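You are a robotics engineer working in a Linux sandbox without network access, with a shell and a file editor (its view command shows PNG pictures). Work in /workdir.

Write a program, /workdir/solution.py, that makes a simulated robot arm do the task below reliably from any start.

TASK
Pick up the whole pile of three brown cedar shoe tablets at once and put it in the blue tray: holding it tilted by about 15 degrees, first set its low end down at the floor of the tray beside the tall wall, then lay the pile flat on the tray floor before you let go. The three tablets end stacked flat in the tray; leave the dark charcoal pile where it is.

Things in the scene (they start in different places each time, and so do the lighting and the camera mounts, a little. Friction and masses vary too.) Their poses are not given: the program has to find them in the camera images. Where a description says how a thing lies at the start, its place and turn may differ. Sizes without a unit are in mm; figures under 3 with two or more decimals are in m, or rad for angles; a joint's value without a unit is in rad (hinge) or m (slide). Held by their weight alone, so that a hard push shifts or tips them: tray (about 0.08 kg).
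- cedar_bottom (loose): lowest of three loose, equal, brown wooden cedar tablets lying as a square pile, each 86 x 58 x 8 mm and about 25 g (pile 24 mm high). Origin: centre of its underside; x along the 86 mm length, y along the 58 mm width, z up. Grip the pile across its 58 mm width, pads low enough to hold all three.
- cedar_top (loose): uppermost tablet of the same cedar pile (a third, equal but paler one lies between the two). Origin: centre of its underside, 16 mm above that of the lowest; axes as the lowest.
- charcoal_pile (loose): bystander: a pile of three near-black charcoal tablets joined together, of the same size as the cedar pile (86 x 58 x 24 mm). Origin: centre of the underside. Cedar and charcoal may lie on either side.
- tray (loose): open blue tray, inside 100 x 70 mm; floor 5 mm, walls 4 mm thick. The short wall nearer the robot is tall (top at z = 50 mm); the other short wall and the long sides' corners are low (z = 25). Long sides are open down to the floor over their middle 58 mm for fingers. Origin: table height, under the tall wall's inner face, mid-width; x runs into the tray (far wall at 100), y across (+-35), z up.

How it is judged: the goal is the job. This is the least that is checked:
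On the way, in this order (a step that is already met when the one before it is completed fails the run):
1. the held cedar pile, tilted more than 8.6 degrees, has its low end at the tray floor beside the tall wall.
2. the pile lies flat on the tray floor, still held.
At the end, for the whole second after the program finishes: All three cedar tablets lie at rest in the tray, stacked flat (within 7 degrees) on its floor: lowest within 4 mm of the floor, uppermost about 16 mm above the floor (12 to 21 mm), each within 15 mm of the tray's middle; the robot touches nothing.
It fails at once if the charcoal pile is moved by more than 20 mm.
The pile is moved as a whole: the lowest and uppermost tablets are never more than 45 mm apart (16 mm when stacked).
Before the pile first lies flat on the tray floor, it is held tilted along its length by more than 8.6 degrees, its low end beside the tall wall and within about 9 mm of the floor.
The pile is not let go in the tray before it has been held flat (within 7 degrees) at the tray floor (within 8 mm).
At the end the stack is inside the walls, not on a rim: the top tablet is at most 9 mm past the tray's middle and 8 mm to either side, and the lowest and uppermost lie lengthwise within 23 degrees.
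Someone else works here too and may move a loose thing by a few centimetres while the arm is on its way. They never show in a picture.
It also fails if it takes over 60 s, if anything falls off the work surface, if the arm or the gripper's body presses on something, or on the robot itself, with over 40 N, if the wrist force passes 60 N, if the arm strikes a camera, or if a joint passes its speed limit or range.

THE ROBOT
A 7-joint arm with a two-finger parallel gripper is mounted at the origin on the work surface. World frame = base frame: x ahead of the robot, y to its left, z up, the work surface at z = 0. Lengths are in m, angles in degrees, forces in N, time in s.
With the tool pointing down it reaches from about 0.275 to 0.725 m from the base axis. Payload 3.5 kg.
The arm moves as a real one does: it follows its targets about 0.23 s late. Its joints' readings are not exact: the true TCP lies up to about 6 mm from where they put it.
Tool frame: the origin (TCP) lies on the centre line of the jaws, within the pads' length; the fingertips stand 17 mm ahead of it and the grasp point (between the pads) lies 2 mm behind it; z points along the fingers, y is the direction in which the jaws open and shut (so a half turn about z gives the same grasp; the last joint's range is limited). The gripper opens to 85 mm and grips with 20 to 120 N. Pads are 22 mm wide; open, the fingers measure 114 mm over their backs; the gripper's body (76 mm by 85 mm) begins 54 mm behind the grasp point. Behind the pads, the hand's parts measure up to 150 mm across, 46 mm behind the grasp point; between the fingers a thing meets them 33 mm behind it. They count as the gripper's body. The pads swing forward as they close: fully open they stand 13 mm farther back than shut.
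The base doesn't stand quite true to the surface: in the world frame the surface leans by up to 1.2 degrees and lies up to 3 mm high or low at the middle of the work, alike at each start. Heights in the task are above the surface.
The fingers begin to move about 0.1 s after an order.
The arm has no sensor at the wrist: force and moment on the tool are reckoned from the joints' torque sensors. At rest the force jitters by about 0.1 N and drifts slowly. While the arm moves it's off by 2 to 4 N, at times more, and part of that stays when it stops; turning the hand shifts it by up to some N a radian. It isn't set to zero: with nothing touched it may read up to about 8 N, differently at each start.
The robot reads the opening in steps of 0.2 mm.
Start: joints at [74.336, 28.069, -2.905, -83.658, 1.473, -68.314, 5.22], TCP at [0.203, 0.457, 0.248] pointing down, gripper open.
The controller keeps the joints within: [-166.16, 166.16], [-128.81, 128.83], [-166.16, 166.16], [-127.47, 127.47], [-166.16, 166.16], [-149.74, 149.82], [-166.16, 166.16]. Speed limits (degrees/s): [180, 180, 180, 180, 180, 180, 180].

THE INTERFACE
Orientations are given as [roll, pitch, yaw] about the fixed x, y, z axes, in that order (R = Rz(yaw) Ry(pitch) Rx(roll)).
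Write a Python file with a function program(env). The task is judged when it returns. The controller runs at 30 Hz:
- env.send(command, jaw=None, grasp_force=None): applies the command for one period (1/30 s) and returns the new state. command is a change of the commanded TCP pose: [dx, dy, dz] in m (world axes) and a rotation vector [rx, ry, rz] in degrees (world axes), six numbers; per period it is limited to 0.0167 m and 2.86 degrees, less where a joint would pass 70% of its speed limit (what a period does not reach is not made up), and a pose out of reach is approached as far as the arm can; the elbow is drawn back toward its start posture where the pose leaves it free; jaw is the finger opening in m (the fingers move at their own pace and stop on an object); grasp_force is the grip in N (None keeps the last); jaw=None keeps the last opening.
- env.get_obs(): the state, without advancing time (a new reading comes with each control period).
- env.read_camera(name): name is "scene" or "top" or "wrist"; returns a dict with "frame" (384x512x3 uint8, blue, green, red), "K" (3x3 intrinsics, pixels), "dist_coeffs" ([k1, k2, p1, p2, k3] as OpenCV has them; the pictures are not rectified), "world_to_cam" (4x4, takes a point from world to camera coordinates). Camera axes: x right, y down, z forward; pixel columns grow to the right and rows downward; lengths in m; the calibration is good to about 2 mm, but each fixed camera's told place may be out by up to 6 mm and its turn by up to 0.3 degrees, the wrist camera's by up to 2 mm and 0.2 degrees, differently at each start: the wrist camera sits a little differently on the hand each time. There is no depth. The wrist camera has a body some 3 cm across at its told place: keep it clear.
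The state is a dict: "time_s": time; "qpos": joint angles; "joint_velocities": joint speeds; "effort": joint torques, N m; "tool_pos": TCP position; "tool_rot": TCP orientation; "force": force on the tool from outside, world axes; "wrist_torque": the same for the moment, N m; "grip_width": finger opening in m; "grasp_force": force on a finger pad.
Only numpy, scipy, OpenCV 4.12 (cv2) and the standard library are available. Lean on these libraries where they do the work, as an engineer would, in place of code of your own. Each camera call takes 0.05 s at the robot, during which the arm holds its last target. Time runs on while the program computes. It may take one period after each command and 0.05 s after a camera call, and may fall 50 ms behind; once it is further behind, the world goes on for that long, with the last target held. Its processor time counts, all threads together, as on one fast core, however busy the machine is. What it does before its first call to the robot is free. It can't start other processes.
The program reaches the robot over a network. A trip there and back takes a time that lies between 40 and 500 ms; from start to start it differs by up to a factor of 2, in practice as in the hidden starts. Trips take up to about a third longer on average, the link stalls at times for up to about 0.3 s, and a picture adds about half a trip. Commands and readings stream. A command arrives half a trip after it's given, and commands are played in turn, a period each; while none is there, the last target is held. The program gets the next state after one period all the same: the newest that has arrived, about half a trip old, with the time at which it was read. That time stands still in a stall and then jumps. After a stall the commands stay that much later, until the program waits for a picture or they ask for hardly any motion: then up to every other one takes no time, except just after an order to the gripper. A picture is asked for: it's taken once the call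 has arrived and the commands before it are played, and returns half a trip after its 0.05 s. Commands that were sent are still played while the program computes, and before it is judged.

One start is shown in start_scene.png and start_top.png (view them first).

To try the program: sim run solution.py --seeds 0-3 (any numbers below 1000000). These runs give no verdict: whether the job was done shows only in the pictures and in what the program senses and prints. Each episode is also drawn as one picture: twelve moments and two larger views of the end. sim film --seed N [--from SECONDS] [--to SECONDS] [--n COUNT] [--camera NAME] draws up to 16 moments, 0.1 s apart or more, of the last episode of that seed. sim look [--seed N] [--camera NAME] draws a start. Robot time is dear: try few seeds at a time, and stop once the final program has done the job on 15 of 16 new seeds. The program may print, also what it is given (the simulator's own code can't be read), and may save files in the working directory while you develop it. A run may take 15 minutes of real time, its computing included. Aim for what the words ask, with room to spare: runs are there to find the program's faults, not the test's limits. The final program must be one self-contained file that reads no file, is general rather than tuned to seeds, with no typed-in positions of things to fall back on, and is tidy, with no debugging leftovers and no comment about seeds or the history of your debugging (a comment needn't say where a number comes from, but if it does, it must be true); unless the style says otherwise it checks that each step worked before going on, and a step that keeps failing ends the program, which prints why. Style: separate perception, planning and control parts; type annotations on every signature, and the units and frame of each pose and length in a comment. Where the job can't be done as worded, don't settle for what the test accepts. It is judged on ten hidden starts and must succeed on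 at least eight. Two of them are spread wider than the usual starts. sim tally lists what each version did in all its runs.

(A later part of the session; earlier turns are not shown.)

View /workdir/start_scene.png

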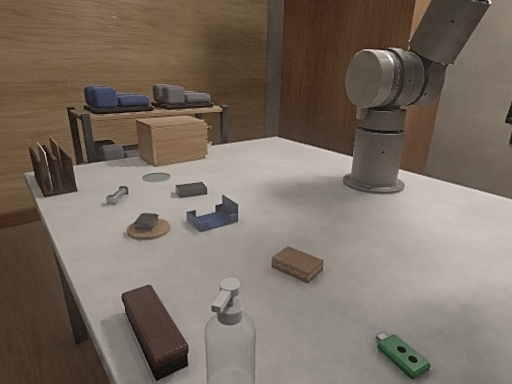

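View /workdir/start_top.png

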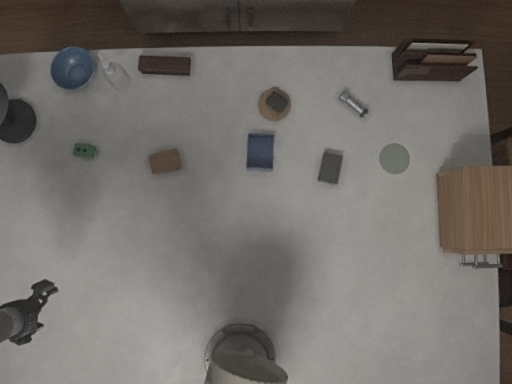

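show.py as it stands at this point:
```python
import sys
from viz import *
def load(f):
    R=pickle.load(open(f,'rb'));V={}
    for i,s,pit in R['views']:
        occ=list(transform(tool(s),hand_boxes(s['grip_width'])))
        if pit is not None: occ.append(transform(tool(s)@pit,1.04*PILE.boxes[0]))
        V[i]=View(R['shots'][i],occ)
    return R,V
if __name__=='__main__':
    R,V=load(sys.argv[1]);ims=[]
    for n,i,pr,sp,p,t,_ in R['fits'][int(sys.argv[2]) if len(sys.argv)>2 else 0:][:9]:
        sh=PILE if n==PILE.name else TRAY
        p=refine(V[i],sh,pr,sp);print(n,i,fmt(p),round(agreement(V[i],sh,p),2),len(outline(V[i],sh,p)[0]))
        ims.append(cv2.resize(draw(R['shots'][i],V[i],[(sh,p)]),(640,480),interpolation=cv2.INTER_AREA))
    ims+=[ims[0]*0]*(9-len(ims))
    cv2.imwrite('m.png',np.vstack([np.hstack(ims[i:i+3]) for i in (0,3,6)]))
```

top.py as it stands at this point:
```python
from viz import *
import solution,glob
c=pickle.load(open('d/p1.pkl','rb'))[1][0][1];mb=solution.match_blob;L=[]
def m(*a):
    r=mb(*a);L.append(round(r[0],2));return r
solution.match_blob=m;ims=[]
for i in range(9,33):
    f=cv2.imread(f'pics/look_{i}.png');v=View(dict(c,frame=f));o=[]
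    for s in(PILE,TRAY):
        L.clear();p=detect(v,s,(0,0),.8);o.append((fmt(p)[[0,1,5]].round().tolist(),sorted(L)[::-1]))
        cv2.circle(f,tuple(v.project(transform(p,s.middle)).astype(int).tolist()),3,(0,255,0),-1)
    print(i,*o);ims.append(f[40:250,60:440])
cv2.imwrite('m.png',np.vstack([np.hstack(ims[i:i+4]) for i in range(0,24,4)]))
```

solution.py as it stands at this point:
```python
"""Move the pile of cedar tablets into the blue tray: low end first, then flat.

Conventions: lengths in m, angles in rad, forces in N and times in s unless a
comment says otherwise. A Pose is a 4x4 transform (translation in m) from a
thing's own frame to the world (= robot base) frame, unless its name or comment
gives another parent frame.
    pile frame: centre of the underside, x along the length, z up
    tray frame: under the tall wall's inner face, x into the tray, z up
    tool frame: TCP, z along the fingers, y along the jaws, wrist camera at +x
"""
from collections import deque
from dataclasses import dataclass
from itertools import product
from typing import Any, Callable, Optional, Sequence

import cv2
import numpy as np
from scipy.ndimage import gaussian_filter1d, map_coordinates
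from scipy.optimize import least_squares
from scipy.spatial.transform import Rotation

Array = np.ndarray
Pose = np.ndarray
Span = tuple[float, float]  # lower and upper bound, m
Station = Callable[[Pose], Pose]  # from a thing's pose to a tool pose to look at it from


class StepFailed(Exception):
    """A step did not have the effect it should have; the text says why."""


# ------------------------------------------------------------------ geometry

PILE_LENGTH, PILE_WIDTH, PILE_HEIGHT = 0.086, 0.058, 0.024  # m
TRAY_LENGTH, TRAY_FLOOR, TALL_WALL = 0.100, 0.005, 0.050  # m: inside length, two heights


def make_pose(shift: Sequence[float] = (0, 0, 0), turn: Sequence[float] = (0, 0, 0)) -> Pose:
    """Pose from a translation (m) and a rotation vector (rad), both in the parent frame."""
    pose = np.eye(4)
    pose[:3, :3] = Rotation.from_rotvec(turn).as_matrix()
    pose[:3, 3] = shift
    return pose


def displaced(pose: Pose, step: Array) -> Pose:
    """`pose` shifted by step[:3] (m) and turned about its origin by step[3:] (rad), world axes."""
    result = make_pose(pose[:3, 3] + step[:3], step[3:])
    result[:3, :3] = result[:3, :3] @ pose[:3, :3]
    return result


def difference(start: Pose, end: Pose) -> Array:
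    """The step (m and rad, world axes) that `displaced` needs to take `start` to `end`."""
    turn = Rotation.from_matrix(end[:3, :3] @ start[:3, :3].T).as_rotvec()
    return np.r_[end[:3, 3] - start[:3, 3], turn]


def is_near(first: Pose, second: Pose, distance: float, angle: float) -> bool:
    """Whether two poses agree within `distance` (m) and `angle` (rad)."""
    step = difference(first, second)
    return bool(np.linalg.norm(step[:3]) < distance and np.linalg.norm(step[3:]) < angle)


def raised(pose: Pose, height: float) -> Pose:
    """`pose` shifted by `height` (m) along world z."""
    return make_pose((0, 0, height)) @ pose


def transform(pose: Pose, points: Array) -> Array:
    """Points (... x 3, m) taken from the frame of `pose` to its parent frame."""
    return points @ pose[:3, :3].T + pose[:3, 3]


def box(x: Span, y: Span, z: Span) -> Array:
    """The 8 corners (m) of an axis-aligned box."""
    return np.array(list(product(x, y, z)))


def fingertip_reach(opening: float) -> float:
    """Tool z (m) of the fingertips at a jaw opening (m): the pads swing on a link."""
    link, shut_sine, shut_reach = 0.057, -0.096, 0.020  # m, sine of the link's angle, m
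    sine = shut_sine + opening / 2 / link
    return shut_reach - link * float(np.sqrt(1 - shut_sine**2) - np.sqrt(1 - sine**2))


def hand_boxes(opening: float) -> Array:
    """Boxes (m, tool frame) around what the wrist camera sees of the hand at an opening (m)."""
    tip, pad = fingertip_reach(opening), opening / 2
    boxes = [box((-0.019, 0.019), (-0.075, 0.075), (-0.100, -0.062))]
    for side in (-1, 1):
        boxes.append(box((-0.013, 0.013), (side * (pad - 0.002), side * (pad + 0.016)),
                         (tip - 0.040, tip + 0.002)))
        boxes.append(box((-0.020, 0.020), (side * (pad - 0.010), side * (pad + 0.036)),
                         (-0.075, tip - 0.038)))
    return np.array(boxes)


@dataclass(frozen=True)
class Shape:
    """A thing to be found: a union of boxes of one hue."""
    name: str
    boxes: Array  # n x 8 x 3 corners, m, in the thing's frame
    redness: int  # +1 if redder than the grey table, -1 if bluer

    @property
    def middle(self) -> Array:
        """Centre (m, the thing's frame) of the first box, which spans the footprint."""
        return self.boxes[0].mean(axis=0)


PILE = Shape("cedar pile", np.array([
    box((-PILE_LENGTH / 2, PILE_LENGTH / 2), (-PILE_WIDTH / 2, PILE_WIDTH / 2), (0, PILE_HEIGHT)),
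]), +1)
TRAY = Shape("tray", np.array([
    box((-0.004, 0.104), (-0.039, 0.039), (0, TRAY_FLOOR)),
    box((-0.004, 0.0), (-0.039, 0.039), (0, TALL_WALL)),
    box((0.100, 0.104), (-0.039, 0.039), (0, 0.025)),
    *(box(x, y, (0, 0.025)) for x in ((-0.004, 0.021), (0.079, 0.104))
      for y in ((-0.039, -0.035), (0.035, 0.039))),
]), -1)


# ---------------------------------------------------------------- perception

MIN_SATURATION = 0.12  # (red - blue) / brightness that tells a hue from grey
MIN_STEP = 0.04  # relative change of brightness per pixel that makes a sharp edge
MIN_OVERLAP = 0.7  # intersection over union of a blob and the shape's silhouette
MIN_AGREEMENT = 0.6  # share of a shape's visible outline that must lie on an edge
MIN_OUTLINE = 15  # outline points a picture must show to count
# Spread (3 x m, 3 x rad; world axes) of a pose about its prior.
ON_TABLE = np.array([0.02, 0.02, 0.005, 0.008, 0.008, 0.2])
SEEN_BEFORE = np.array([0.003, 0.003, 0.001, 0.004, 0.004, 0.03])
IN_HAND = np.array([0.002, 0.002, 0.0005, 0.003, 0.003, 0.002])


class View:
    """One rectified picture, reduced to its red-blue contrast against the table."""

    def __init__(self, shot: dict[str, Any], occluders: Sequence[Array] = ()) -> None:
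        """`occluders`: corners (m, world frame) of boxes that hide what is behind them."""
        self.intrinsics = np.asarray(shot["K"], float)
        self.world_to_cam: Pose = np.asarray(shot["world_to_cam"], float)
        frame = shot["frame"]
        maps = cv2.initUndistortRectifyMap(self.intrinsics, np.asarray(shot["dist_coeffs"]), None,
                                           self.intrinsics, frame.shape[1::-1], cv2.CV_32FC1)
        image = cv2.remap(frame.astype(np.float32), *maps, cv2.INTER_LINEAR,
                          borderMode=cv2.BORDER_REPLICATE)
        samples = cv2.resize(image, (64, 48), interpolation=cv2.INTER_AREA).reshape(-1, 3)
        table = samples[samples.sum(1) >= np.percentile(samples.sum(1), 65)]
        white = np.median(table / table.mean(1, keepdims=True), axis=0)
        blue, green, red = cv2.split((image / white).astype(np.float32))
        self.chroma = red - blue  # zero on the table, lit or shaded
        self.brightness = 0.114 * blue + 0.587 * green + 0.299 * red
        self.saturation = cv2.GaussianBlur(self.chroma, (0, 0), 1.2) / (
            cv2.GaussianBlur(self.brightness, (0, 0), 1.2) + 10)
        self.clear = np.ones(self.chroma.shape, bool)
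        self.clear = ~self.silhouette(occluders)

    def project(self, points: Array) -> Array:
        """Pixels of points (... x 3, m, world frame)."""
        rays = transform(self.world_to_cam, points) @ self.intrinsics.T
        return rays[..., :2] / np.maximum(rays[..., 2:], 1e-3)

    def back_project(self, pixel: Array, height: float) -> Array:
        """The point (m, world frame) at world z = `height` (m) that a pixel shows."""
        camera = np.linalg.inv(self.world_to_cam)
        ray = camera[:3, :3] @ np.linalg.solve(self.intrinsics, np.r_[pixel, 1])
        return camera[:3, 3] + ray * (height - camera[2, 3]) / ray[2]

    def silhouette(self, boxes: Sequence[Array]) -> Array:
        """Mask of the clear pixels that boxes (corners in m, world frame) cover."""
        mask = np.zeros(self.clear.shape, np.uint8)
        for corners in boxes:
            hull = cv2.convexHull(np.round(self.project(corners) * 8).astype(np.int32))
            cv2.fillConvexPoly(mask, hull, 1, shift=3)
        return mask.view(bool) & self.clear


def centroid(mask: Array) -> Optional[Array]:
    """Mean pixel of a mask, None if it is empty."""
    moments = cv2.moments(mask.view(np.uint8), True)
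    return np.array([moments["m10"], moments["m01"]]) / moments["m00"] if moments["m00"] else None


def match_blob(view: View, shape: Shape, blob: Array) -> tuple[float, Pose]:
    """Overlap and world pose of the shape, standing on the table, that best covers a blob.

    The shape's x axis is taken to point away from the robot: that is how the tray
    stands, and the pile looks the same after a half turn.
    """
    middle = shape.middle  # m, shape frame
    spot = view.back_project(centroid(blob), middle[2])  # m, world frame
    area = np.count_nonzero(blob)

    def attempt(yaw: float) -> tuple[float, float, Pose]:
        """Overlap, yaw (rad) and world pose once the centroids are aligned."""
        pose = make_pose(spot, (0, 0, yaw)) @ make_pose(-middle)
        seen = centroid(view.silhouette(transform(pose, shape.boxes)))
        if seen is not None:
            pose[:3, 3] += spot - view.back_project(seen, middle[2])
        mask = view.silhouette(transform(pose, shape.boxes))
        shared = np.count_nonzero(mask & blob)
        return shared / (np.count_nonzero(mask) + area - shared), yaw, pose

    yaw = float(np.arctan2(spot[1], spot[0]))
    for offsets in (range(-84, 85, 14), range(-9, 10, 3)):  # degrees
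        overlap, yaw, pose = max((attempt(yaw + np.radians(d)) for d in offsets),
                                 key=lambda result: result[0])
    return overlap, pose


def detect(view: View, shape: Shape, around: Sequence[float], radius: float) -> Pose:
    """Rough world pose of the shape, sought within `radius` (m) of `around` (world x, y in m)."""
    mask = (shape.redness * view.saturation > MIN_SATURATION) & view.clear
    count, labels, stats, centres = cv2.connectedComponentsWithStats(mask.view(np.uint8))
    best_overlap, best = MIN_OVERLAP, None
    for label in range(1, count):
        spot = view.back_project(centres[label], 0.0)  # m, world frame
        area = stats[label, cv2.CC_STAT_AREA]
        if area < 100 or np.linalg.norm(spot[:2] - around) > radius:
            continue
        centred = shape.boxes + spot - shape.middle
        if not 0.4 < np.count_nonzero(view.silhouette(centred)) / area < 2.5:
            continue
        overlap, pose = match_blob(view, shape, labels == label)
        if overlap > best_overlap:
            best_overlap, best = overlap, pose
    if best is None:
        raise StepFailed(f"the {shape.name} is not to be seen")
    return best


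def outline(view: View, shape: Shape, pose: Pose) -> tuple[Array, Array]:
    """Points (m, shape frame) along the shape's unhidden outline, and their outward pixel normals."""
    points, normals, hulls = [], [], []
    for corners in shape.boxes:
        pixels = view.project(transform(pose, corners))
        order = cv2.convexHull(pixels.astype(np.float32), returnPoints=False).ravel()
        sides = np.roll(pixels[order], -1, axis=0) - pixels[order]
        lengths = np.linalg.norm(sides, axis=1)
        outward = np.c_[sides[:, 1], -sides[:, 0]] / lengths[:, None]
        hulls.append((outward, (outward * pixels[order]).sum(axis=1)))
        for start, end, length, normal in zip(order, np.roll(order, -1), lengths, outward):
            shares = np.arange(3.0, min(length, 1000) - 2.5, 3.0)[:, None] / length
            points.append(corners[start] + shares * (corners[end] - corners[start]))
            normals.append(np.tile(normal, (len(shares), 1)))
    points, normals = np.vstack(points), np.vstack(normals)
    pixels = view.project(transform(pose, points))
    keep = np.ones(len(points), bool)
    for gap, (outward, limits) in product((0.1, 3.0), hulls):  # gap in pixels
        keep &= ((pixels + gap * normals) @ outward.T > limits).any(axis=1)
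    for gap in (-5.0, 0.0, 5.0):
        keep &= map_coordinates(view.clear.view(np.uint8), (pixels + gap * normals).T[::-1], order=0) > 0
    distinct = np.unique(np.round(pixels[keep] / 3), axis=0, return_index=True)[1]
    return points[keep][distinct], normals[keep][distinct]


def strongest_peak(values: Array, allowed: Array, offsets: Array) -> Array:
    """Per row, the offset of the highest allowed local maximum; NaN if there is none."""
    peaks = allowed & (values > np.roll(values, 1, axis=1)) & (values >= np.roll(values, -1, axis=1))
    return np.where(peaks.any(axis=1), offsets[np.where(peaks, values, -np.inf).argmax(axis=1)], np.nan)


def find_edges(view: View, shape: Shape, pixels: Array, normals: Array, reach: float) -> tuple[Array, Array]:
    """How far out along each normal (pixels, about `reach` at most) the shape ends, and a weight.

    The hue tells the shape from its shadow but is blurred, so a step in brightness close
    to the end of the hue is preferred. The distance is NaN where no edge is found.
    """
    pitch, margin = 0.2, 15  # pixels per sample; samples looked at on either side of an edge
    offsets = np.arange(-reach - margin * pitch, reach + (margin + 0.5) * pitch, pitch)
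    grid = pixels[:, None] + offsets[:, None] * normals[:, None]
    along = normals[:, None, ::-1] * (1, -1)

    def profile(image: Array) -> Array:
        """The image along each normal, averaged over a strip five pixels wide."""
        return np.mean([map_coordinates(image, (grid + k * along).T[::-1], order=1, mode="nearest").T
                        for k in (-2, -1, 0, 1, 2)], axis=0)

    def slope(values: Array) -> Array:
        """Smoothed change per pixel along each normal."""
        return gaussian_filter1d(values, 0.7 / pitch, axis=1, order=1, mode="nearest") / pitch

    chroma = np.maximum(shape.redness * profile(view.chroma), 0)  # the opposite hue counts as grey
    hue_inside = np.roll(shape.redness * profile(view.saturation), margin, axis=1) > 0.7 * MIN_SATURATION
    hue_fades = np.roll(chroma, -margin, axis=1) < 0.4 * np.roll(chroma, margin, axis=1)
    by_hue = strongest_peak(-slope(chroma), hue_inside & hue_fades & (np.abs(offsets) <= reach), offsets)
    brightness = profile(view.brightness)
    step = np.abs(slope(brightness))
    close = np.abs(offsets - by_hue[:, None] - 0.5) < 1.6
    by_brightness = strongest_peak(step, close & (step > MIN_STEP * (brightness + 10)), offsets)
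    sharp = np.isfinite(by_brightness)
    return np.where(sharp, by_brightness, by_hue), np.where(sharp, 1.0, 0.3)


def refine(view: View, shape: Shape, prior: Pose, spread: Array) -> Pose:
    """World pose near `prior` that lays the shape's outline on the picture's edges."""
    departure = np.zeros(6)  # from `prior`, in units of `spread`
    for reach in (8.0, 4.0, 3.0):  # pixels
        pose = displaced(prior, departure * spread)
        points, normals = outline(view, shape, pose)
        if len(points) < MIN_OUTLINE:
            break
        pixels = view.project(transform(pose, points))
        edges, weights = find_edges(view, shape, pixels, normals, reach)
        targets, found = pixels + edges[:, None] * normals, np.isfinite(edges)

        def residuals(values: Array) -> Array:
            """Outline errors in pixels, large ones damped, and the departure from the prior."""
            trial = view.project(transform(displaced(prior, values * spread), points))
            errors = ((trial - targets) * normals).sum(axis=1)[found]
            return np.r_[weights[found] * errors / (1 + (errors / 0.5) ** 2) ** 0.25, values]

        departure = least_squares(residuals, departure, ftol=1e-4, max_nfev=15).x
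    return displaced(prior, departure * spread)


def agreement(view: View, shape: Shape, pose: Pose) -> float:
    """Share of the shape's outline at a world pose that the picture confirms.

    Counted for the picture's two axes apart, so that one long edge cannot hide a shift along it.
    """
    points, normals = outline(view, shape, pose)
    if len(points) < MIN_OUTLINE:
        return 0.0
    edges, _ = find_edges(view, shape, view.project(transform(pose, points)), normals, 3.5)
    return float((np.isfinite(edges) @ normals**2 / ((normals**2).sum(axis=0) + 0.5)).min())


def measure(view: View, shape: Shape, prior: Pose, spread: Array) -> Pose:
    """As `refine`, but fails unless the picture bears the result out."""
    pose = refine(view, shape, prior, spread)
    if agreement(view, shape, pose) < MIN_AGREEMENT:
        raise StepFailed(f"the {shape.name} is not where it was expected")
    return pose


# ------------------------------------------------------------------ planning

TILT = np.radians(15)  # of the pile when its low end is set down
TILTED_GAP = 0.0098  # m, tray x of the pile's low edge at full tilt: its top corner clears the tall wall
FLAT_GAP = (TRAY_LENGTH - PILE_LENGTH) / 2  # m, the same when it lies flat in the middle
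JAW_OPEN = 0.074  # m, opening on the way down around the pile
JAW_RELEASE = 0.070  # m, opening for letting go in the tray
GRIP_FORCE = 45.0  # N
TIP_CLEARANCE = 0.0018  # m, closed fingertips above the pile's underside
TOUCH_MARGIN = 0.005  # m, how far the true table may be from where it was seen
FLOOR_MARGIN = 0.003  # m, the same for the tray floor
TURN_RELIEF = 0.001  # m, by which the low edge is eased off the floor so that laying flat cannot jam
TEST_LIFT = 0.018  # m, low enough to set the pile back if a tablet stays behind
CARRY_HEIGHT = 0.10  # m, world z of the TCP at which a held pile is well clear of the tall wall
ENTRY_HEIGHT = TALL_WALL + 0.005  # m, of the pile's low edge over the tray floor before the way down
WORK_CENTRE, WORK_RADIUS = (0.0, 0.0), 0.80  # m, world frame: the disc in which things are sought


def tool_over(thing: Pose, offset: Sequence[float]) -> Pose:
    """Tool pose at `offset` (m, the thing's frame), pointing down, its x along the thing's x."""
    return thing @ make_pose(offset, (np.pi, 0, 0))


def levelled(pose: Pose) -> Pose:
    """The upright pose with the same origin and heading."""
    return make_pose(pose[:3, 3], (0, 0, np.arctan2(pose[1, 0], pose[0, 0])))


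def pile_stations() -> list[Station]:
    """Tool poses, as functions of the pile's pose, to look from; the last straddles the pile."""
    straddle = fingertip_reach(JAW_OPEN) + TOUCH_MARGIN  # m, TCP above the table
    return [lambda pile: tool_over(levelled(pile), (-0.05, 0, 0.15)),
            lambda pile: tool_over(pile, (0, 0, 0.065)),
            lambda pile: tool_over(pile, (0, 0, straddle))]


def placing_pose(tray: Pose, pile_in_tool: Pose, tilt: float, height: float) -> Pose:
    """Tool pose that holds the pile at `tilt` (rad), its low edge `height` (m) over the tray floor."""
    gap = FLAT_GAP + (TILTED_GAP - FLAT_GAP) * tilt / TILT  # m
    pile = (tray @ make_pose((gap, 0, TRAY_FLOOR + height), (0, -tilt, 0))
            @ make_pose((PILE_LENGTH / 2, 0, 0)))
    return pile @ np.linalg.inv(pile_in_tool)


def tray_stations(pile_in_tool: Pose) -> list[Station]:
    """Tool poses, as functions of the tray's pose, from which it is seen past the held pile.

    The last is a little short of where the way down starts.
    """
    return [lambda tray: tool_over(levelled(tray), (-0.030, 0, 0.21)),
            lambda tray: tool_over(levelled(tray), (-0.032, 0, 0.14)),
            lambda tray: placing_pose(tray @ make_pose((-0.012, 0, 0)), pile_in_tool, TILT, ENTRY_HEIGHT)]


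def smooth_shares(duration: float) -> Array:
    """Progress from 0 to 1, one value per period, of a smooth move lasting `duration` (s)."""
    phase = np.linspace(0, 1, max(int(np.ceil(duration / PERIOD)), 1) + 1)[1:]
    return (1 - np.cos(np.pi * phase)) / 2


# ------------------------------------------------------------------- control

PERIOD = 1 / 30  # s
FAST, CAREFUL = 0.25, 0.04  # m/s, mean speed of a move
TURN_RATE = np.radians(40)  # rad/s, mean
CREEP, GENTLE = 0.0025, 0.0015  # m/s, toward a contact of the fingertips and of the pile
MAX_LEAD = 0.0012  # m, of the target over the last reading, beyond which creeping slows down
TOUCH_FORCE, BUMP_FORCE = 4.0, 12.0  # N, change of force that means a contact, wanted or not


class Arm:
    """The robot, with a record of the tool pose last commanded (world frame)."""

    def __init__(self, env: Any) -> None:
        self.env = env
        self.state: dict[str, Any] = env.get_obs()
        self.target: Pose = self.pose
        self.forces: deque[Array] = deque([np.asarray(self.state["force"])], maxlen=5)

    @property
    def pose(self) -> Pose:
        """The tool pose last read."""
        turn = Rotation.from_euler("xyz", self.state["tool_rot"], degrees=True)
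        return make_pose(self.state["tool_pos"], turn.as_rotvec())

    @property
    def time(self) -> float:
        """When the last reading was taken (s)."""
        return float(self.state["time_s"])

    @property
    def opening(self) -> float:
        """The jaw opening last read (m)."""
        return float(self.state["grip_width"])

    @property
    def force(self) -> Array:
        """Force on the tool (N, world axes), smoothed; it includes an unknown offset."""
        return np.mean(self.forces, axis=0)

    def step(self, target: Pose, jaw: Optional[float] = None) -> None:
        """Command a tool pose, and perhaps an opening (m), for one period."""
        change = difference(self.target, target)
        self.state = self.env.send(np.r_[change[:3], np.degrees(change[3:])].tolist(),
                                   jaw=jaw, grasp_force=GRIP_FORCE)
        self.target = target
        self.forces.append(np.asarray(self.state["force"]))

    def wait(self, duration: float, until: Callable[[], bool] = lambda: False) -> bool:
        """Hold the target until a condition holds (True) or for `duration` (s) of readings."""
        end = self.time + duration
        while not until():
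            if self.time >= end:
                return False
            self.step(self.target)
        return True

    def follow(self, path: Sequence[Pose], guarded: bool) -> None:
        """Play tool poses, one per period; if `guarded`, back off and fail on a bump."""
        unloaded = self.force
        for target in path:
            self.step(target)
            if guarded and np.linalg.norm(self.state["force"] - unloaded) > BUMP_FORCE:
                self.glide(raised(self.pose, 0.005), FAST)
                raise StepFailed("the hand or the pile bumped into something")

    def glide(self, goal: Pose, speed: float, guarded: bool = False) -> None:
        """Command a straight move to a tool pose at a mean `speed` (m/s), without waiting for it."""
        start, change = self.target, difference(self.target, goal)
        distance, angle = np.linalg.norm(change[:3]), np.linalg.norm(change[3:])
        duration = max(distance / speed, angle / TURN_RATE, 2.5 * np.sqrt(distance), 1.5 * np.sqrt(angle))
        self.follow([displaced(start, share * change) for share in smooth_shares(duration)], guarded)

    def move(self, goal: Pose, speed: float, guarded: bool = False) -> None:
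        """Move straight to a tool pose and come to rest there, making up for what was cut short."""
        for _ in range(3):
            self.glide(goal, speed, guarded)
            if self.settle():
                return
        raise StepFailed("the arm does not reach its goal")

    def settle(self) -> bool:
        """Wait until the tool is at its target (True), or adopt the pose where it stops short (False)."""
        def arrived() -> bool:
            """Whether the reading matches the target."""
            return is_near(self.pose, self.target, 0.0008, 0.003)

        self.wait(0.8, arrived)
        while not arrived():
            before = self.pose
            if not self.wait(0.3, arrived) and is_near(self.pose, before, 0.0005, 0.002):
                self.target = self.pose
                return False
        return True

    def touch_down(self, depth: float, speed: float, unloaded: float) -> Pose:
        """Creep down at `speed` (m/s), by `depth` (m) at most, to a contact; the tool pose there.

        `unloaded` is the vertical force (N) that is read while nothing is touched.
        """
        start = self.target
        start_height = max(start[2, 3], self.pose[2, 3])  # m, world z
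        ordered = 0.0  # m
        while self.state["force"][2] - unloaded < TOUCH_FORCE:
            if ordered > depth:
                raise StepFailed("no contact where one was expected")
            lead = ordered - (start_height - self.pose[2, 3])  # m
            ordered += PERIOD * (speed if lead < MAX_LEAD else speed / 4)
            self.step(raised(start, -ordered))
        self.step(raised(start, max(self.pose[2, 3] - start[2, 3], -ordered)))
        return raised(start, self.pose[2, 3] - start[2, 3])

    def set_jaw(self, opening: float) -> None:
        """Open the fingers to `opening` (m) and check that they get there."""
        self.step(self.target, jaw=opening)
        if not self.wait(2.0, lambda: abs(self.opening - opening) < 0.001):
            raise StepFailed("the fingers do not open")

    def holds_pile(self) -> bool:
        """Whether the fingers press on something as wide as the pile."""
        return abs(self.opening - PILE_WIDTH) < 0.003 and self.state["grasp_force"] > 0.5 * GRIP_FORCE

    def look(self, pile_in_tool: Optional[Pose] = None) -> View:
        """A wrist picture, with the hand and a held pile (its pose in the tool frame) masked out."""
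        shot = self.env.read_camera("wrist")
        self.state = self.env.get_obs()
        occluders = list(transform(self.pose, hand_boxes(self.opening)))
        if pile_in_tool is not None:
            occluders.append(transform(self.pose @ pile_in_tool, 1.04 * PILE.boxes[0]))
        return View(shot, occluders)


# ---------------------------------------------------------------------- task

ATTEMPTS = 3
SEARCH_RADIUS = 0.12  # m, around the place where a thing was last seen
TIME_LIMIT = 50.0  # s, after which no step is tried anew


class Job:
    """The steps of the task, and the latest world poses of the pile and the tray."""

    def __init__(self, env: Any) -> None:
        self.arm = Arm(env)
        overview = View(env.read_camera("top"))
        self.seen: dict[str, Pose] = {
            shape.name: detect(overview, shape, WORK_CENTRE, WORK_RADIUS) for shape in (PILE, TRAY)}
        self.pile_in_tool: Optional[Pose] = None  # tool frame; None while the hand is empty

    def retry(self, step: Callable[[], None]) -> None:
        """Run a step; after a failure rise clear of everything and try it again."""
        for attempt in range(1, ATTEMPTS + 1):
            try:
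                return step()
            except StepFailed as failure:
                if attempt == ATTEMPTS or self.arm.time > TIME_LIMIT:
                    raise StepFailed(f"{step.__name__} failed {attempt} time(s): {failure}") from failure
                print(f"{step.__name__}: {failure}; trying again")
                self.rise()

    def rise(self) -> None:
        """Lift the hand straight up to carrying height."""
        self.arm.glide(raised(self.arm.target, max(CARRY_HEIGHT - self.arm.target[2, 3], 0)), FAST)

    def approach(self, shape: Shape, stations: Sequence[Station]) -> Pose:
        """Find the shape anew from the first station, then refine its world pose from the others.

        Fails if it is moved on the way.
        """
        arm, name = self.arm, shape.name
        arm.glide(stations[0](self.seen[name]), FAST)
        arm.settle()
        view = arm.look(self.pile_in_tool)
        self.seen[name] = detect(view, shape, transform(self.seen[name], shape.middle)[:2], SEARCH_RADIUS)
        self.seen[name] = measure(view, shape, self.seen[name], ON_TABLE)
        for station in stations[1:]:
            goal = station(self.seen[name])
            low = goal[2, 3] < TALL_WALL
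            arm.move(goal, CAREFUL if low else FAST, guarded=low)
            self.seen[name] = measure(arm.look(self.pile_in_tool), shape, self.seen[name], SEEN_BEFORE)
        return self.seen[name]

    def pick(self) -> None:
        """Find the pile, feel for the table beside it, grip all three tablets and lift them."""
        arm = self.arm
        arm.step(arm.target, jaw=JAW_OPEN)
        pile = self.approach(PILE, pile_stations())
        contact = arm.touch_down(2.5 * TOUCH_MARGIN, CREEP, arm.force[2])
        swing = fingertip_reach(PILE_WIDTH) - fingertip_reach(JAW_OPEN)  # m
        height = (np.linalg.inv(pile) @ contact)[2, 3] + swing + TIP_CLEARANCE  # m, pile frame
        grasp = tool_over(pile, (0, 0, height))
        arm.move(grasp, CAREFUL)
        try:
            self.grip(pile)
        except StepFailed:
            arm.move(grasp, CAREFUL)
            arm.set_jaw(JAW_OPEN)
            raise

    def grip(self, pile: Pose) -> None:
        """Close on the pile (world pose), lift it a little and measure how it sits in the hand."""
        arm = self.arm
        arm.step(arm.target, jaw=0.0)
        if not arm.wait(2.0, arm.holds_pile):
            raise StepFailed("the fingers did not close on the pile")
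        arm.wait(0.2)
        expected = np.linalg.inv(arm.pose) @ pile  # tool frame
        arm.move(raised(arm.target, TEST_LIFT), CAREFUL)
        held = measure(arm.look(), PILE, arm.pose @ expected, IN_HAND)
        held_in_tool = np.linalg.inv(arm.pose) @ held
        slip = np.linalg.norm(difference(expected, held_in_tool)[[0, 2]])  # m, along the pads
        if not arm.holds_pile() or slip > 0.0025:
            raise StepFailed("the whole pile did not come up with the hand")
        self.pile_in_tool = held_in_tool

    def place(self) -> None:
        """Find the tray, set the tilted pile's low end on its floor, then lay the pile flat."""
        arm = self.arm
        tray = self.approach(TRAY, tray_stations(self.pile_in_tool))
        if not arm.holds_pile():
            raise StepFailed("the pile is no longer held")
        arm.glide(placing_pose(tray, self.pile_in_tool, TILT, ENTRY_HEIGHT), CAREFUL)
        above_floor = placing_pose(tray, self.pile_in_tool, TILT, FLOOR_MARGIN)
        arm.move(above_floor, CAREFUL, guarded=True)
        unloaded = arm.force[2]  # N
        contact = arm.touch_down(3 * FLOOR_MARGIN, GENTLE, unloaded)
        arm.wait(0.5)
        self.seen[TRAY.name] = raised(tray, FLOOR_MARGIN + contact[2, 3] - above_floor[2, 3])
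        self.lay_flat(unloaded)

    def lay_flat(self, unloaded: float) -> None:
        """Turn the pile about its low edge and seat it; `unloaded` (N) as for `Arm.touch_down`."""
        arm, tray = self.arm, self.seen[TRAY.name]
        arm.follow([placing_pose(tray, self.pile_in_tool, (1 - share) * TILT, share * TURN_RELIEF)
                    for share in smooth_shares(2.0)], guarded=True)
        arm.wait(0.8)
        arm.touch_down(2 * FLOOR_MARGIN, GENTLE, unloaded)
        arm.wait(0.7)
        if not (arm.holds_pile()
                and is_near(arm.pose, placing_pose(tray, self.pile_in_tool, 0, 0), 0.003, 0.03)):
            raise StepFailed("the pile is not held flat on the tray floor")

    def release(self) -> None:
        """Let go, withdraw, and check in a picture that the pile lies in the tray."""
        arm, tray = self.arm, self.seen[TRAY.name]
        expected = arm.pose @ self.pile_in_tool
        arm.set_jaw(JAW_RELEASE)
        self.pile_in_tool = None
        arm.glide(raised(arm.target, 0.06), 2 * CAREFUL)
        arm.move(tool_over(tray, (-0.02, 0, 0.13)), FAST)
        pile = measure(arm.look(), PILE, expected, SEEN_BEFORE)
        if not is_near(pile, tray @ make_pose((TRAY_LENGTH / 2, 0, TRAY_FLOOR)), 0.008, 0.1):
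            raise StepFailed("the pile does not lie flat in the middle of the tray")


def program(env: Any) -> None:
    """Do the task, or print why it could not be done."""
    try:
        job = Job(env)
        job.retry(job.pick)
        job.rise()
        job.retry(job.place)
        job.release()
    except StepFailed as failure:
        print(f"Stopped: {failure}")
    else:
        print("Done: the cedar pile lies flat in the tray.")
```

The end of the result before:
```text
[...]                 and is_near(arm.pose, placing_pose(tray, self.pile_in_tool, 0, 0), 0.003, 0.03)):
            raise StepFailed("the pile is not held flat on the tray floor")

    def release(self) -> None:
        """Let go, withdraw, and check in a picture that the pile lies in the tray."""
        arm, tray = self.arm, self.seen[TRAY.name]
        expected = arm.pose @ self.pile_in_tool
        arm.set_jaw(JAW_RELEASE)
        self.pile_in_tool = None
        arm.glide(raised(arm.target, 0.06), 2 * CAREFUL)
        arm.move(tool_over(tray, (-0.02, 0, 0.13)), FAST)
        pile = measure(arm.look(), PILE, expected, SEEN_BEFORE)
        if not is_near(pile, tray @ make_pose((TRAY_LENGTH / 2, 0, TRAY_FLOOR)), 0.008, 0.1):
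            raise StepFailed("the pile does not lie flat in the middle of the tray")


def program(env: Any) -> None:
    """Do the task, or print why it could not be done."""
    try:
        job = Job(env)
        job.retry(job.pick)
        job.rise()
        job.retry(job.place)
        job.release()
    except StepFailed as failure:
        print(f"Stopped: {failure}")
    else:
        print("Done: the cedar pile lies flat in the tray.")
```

```bash
cd /workdir; python3 - <<'E'
s=open('solution.py').read()
def rep(a,b):
    global s
    assert s.count(a)==1,(s.count(a),a); s=s.replace(a,b)
rep('''def raised(''','''def heading(pose: Pose) -> float:
    """Angle (rad) about world z from world x to the pose's x axis."""
    return float(np.arctan2(pose[1, 0], pose[0, 0]))


def raised(''')
rep("(0, 0, np.arctan2(pose[1, 0], pose[0, 0])))","(0, 0, heading(pose)))")
rep('''blob: Array) -> tuple[float, Pose]:''','''blob: Array, last: Optional[Pose]) -> tuple[float, Pose]:''')
rep('''    The shape's x axis is taken to point away from the robot: that is how the tray
    stands, and the pile looks the same after a half turn.
''','''    Its x axis is taken to point much as in `last` (world pose), or else away from the robot:
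    that is how the tray stands, and the pile looks the same after a half turn.
''')
rep("    yaw = float(np.arctan2(spot[1], spot[0]))\n","    yaw = float(np.arctan2(spot[1], spot[0])) if last is None else heading(last)\n")
rep('''def detect(view: View, shape: Shape, around: Sequence[float], radius: float) -> Pose:
    """Rough world pose of the shape, sought within `radius` (m) of `around` (world x, y in m)."""
''','''def detect(view: View, shape: Shape, last: Optional[Pose] = None) -> Pose:
    """Rough world pose of the shape, sought near its `last` world pose or else all around the robot."""
    if last is None:
        around, radius = np.zeros(2), WORK_RADIUS  # m, world frame
    else:
        around, radius = transform(last, shape.middle)[:2], SEARCH_RADIUS
''')
rep("labels == label)","labels == label, last)")
rep("WORK_CENTRE, WORK_RADIUS = (0.0, 0.0), 0.80  # m, world frame: the disc in which things are sought\n","")
rep("SEARCH_RADIUS = 0.12  # m, around the place where a thing was last seen\n","")
rep("MIN_SATURATION = 0.12 ","WORK_RADIUS = 0.80  # m from the base axis, within which things are sought at first\nSEARCH_RADIUS = 0.12  # m from where a thing was last seen, within which it is sought again\nMIN_SATURATION = 0.12 ")
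rep('''{
            shape.name: detect(overview, shape, WORK_CENTRE, WORK_RADIUS) for shape in (PILE, TRAY)}''','''{shape.name: detect(overview, shape) for shape in (PILE, TRAY)}''')
rep("detect(view, shape, transform(self.seen[name], shape.middle)[:2], SEARCH_RADIUS)","detect(view, shape, self.seen[name])")
rep('''def smooth_shares(duration: float) -> Array:''','''def straight_path(start: Pose, goal: Pose, speed: float) -> list[Pose]:
    """Tool poses, one per period, of a straight move at a mean `speed` (m/s) or less."""
    change = difference(start, goal)
    if abs(heading(goal) - heading(start)) > np.pi:  # the short way round leaves the last joint's range
        change[3:] *= 1 - 2 * np.pi / np.linalg.norm(change[3:])
    distance, angle = np.linalg.norm(change[:3]), np.linalg.norm(change[3:])  # m, rad
    duration = max(distance / speed, angle / TURN_RATE, 2.5 * np.sqrt(distance), 1.5 * np.sqrt(angle))
    return [displaced(start, share * change) for share in smooth_shares(duration)]


def smooth_shares(duration: float) -> Array:''')
a=s.index("        start, change = self.target, difference(self.target, goal)");b=s.index("    def move(")
s=s[:a]+"        self.follow(straight_path(self.target, goal, speed), guarded)\n\n"+s[b:]
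rep("PERIOD = 1 / 30  # s\n","");rep("TURN_RATE = np.radians(40)  # rad/s, mean\n","")
rep("TILT = np.radians(15) ","PERIOD = 1 / 30  # s, of the controller\nTURN_RATE = np.radians(40)  # rad/s, mean over a move\nTILT = np.radians(15) ")
rep("# m, sine of the link's angle, m","# m, sine of the link's angle, m (found by touch)")
open('solution.py','w').write(s)
E
cat > sat.py <<'E'
from show import *
import glob
a=tool_over(make_pose((.2,.45,0),(0,0,np.radians(66))),(0,0,.25))
for y in(-130,-112,130):
    b=tool_over(make_pose((.4,-.36,0),(0,0,np.radians(y))),(0,0,.15));P=straight_path(a,b,.25);print([round(np.degrees(heading(p))) for p in P[::15]],is_near(P[-1],b,1e-6,1e-6))
o=[]
for f in glob.glob('d/r*.pkl')+glob.glob('old/r*.pkl'):
    R,V=load(f)
    for n,i,pr,sp,p,t,ag in R['fits']:
        if ag<.8: continue
        sh=PILE if n==PILE.name else TRAY;m=cv2.erode(V[i].silhouette(transform(p,sh.boxes)).view('u1'),np.ones((5,5)))>0
        o.append((np.percentile(sh.redness*V[i].saturation[m],[10,50]).round(2).tolist(),n,f,i))
        if sp[0]>.01: assert is_near(detect(V[i],sh,p),p,.012,.08),(f,i)
for x in sorted(o)[:10]:print(x)
c=pickle.load(open('d/p1.pkl','rb'))[1];v=View(c[1][1])
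for s in(PILE,TRAY):
    try: print('scene',fmt(detect(v,s)))
    except StepFailed as e: print(e)
o=[]
for i in range(9,33):
    v=View(dict(c[0][1],frame=cv2.imread(f'pics/look_{i}.png')))
    o.append([np.median(s.redness*v.saturation[v.silhouette(transform(detect(v,s),s.boxes))]) for s in(PILE,TRAY)])
print(np.sort(o,0)[:4])
E
python3 sat.py
```

```text
[66, 60, 45, 22, -6, -37, -68, -95, -115, -127] True
[66, 60, 44, 19, -11, -42, -70, -94, -108] True
[66, 70, 80, 94, 108, 121, 128] True
([0.14, 0.2], 'cedar pile', 'old/r55789.pkl', 3)
([0.14, 0.2], 'cedar pile', 'old/r55789.pkl', 4)
([0.14, 0.23], 'cedar pile', 'd/r89931.pkl', 3)
([0.14, 0.23], 'cedar pile', 'd/r89931.pkl', 7)
([0.14, 0.24], 'cedar pile', 'old/r89931.pkl', 3)
([0.15, 0.21], 'cedar pile', 'old/r55789.pkl', 2)
([0.15, 0.24], 'cedar pile', 'd/r89931.pkl', 8)
([0.15, 0.24], 'cedar pile', 'old/r89931.pkl', 4)
([0.17, 0.23], 'cedar pile', 'd/r89931.pkl', 2)
([0.17, 0.23], 'cedar pile', 'd/r89931.pkl', 6)
scene [ 473.41 -207.61    0.      0.      0.     63.63]
scene [436.55 149.19   0.     0.     0.    17.61]
[[0.23 0.29]
 [0.23 0.3 ]
 [0.24 0.31]
 [0.28 0.34]]
```

```bash
cd /workdir; python3 - <<'E'
s=open('solution.py').read()
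def rep(a,b):
    global s
    assert s.count(a)==1,(s.count(a),a); s=s.replace(a,b)
rep('''        overview = View(env.read_camera("top"))
        self.seen: dict[str, Pose] = {shape.name: detect(overview, shape) for shape in (PILE, TRAY)}
''','''        self.seen: dict[str, Pose] = {shape.name: survey(env, shape) for shape in (PILE, TRAY)}
''')
rep('''class Job:''','''def survey(env: Any, shape: Shape) -> Pose:
    """Rough world pose of the shape from the top camera or, failing that, the scene camera."""
    try:
        return detect(View(env.read_camera("top")), shape)
    except StepFailed:
        return detect(View(env.read_camera("scene")), shape)


class Job:''')
open('solution.py','w').write(s)
E
md5sum solution.py; sim run solution.py --seeds 2000-2007
```

```text
1e744b09fbe4b3f6900f98f78eb41d3b  solution.py
seed 2000: ran (34.54 s)
  peaks (forces smoothed over 0.04 s; joint_speed as a share of its limit): {'wrist_N': 12.19, 'joint_speed': 0.27}; upsets: ['tray was moved 18 mm at 1.9 s']
  printed:
    Done: the cedar pile lies flat in the tray.
seed 2001: ran (34.53 s, 0.21 s of it while the program computed)
  peaks (forces smoothed over 0.04 s; joint_speed as a share of its limit): {'wrist_N': 11.91, 'joint_speed': 0.32}
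  printed:
    Done: the cedar pile lies flat in the tray.
seed 2002: ran (33.35 s, 0.16 s of it while the program computed)
  peaks (forces smoothed over 0.04 s; joint_speed as a share of its limit): {'wrist_N': 12.55, 'joint_speed': 0.48}
  printed:
    Done: the cedar pile lies flat in the tray.
seed 2003: ran (32.8 s, 0.17 s of it while the program computed)
  peaks (forces smoothed over 0.04 s; joint_speed as a share of its limit): {'wrist_N': 10.49, 'joint_speed': 0.34}
  printed:
    Done: the cedar pile lies flat in the tray.
seed 2004: ran (36.13 s, 0.52 s of it while the program computed)
  peaks (forces smoothed over 0.04 s; joint_speed as a share of its limit): {'wrist_N': 10.25, 'joint_speed': 0.34}; upsets: ['tray was moved 35 mm at 2.4 s']
  printed:
    Done: the cedar pile lies flat in the tray.
seed 2005: ran (33.95 s, 0.08 s of it while the program computed)
  peaks (forces smoothed over 0.04 s; joint_speed as a share of its limit): {'wrist_N': 11.47, 'joint_speed': 0.47}; upsets: ['tray was moved 27 mm at 14.7 s']
  printed:
    Done: the cedar pile lies flat in the tray.
seed 2006: ran (33.02 s)
  peaks (forces smoothed over 0.04 s; joint_speed as a share of its limit): {'wrist_N': 12.72, 'joint_speed': 0.25}; upsets: ['tray was moved 24 mm at 14.1 s']
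  printed:
    Done: the cedar pile lies flat in the tray.
seed 2007: ran (33.39 s, 0.15 s of it while the program computed)
  peaks (forces smoothed over 0.04 s; joint_speed as a share of its limit): {'wrist_N': 11.43, 'joint_speed': 0.26}; upsets: ['tray was moved 34 mm at 2.5 s']
  printed:
    Done: the cedar pile lies flat in the tray.
seed 2000 drawn, picture: /workdir/pics/film_26_2000.png
seed 2001 drawn, picture: /workdir/pics/film_26_2001.png
seed 2002 drawn, picture: /workdir/pics/film_26_2002.png
seed 2003 drawn, picture: /workdir/pics/film_26_2003.png
seed 2004 drawn, picture: /workdir/pics/film_26_2004.png
seed 2005 drawn, picture: /workdir/pics/film_26_2005.png
seed 2006 drawn, picture: /workdir/pics/film_26_2006.png
seed 2007 drawn, picture: /workdir/pics/film_26_2007.png
8 run
```

```bash
cd /workdir; sim run solution.py --seeds 2008-2015; python3 -c "
import cv2,numpy as np,glob
im=[]
for s in range(2000,2016):
    f=cv2.imread(sorted(glob.glob(f'pics/film_*_{s}.png'))[-1]);a=f[690:930,170:410];b=cv2.resize(f[450:675,30:270],(240,240));c=np.hstack([b,a]);cv2.putText(c,str(s),(245,20),0,.6,(0,255,255),2);im.append(cv2.convertScaleAbs(c,alpha=1.4))
cv2.imwrite('m.png',np.vstack([np.hstack(im[i:i+4]) for i in range(0,16,4)]))"; sim film --seed 2005 --from 20 --to 31 --n 12 --camera scene
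```

View /workdir/m.png

```text
seed 2008: ran (35.83 s, 0.06 s of it while the program computed)
  peaks (forces smoothed over 0.04 s; joint_speed as a share of its limit): {'wrist_N': 12.25, 'joint_speed': 0.25}
  printed:
    Done: the cedar pile lies flat in the tray.
seed 2009: ran (34.83 s, 0.2 s of it while the program computed)
  peaks (forces smoothed over 0.04 s; joint_speed as a share of its limit): {'wrist_N': 11.6, 'joint_speed': 0.42}; upsets: ['tray was moved 31 mm at 2.7 s']
  printed:
    Done: the cedar pile lies flat in the tray.
seed 2010: ran (34.46 s, 0.13 s of it while the program computed)
  peaks (forces smoothed over 0.04 s; joint_speed as a share of its limit): {'wrist_N': 12.19, 'joint_speed': 0.33}
  printed:
    Done: the cedar pile lies flat in the tray.
seed 2011: ran (33.52 s, 0.1 s of it while the program computed)
  peaks (forces smoothed over 0.04 s; joint_speed as a share of its limit): {'wrist_N': 11.43, 'joint_speed': 0.25}; upsets: ['tray was moved 30 mm at 14.3 s']
  printed:
    Done: the cedar pile lies flat in the tray.
seed 2012: ran (35.42 s, 0.24 s of it while the program computed)
  peaks (forces smoothed over 0.04 s; joint_speed as a share of its limit): {'wrist_N': 10.24, 'joint_speed': 0.42}
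  printed:
    Done: the cedar pile lies flat in the tray.
seed 2013: ran (34.84 s)
  peaks (forces smoothed over 0.04 s; joint_speed as a share of its limit): {'wrist_N': 10.57, 'joint_speed': 0.36}; upsets: ['tray was moved 24 mm at 2.3 s']
  printed:
    Done: the cedar pile lies flat in the tray.
seed 2014: ran (33.53 s, 0.05 s of it while the program computed)
  peaks (forces smoothed over 0.04 s; joint_speed as a share of its limit): {'wrist_N': 10.39, 'joint_speed': 0.32}; upsets: ['tray was moved 28 mm at 5.2 s']
  printed:
    Done: the cedar pile lies flat in the tray.
seed 2015: ran (31.79 s)
  peaks (forces smoothed over 0.04 s; joint_speed as a share of its limit): {'wrist_N': 14.5, 'joint_speed': 0.48}; upsets: ['tray was moved 31 mm at 14.0 s']
  printed:
    Done: the cedar pile lies flat in the tray.
seed 2008 drawn, picture: /workdir/pics/film_34_2008.png
seed 2009 drawn, picture: /workdir/pics/film_34_2009.png
seed 2010 drawn, picture: /workdir/pics/film_34_2010.png
seed 2011 drawn, picture: /workdir/pics/film_34_2011.png
seed 2012 drawn, picture: /workdir/pics/film_34_2012.png
seed 2013 drawn, picture: /workdir/pics/film_34_2013.png
seed 2014 drawn, picture: /workdir/pics/film_34_2014.png
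seed 2015 drawn, picture: /workdir/pics/film_34_2015.png
8 run
picture: /workdir/pics/part_1_2005.png
```

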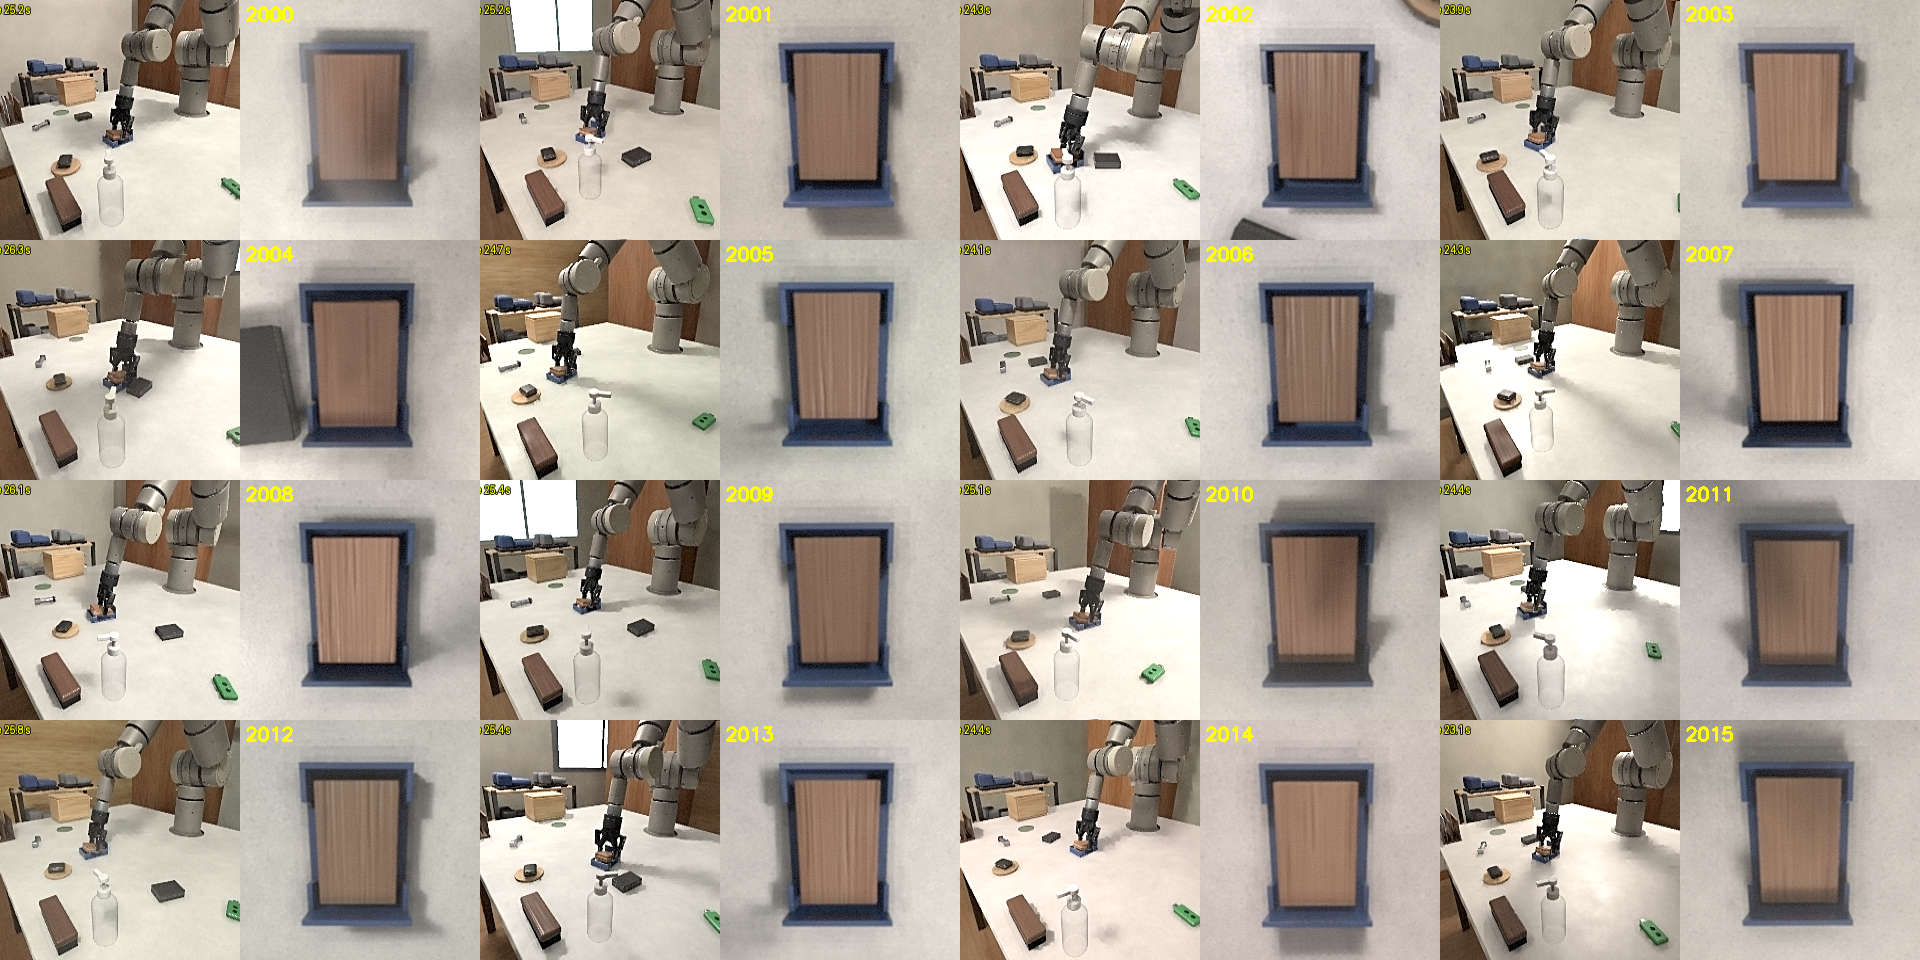

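```bash
cd /workdir; sim film --seed 2004 --from 21 --to 35 --n 12 --camera wrist; sim film --seed 2004 --from 21 --to 36 --n 6 --camera scene; sim tally; md5sum solution.py; python3 -c "
import cv2,glob,os,numpy as np
f=sorted(glob.glob('pics/part_*2004.png'),key=os.path.getmtime);a=[cv2.imread(x) for x in f];w=a[0].shape[1]
cv2.imwrite('m.png',np.vstack([cv2.resize(x,(w,x.shape[0]*w//x.shape[1])) for x in a]))"
```

View /workdir/m.png

```text
picture: /workdir/pics/part_2_2004.png
picture: /workdir/pics/part_3_2004.png
version 1, probe1.py: 1 runs, on seeds 1; peak wrist force 59 N, highest fall 0 mm
version 2, dev.py: 1 runs, on seeds 1; peak wrist force 11 N, highest fall 0 mm
version 3, dev.py: 2 runs, on seeds 1-2; peak wrist force 12 N, highest fall 0 mm
version 4, dev.py: 4 runs, on seeds 3-6; peak wrist force 14 N, highest fall 0 mm
version 5, dev.py: 5 runs, on seeds 101,103,115-116,120; peak wrist force 15 N, highest fall 0 mm
version 6, dev.py: 3 runs, on seeds 116-117,120; peak wrist force 15 N, highest fall 0 mm
version 7, dev2.py: 1 runs, on seeds 120; peak wrist force 10 N, highest fall 0 mm
version 8, dev3.py: 1 runs, on seeds 3; peak wrist force 12 N, highest fall 0 mm
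version 9, solution.py as it stands: 16 runs, on seeds 2000-2015; peak wrist force 14 N, highest fall 0 mm
1e744b09fbe4b3f6900f98f78eb41d3b  solution.py
```

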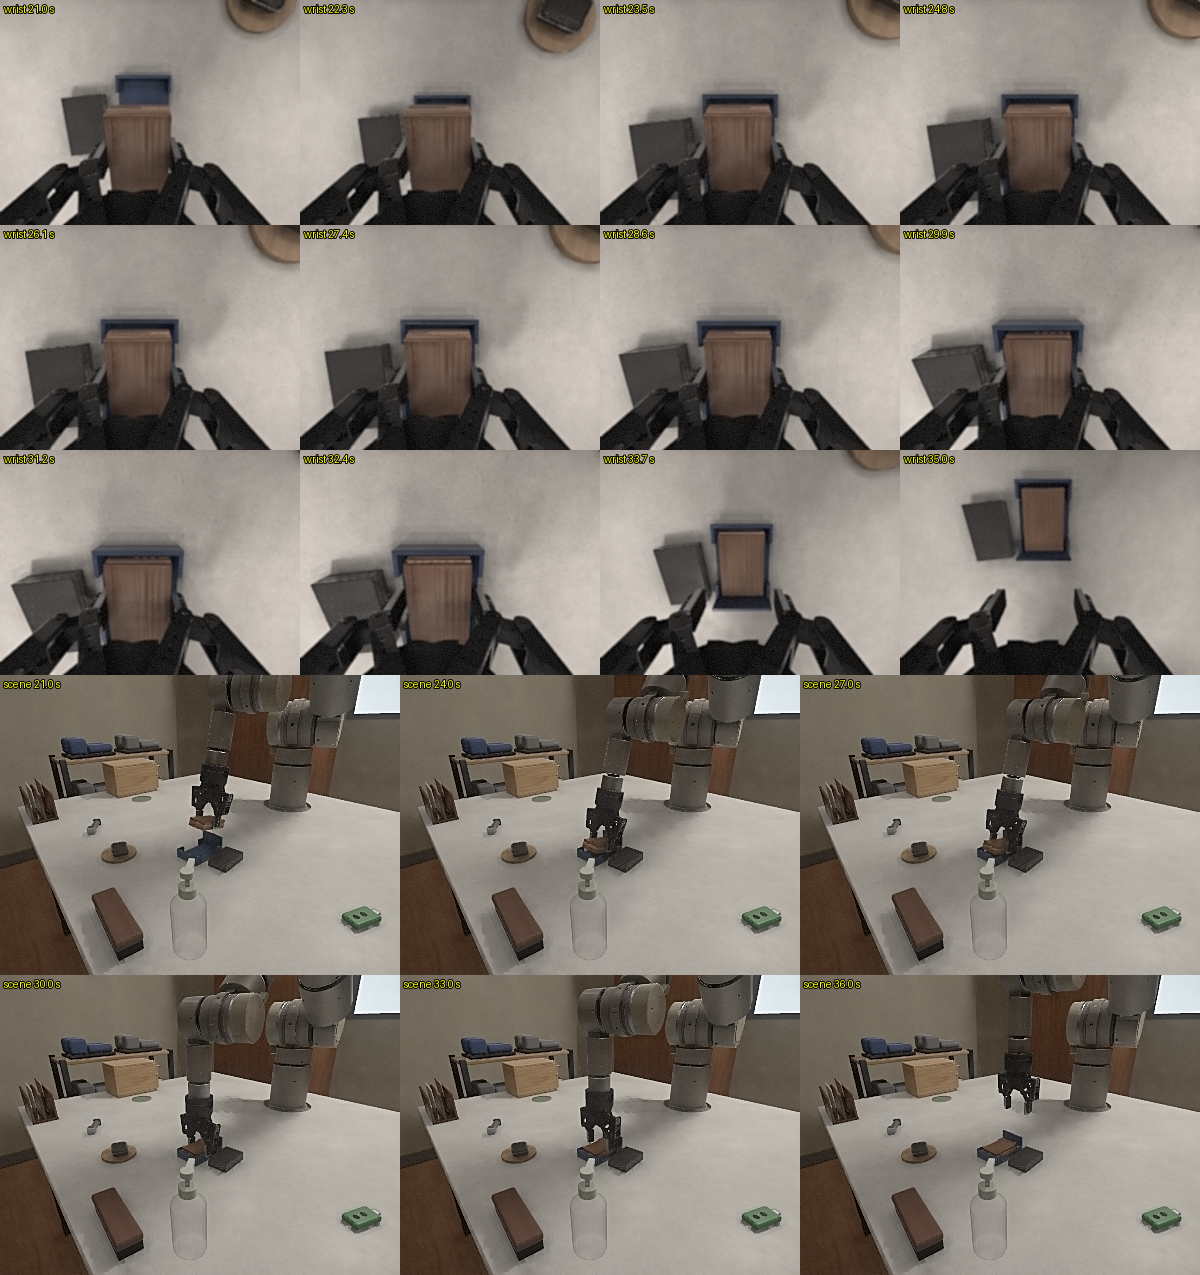

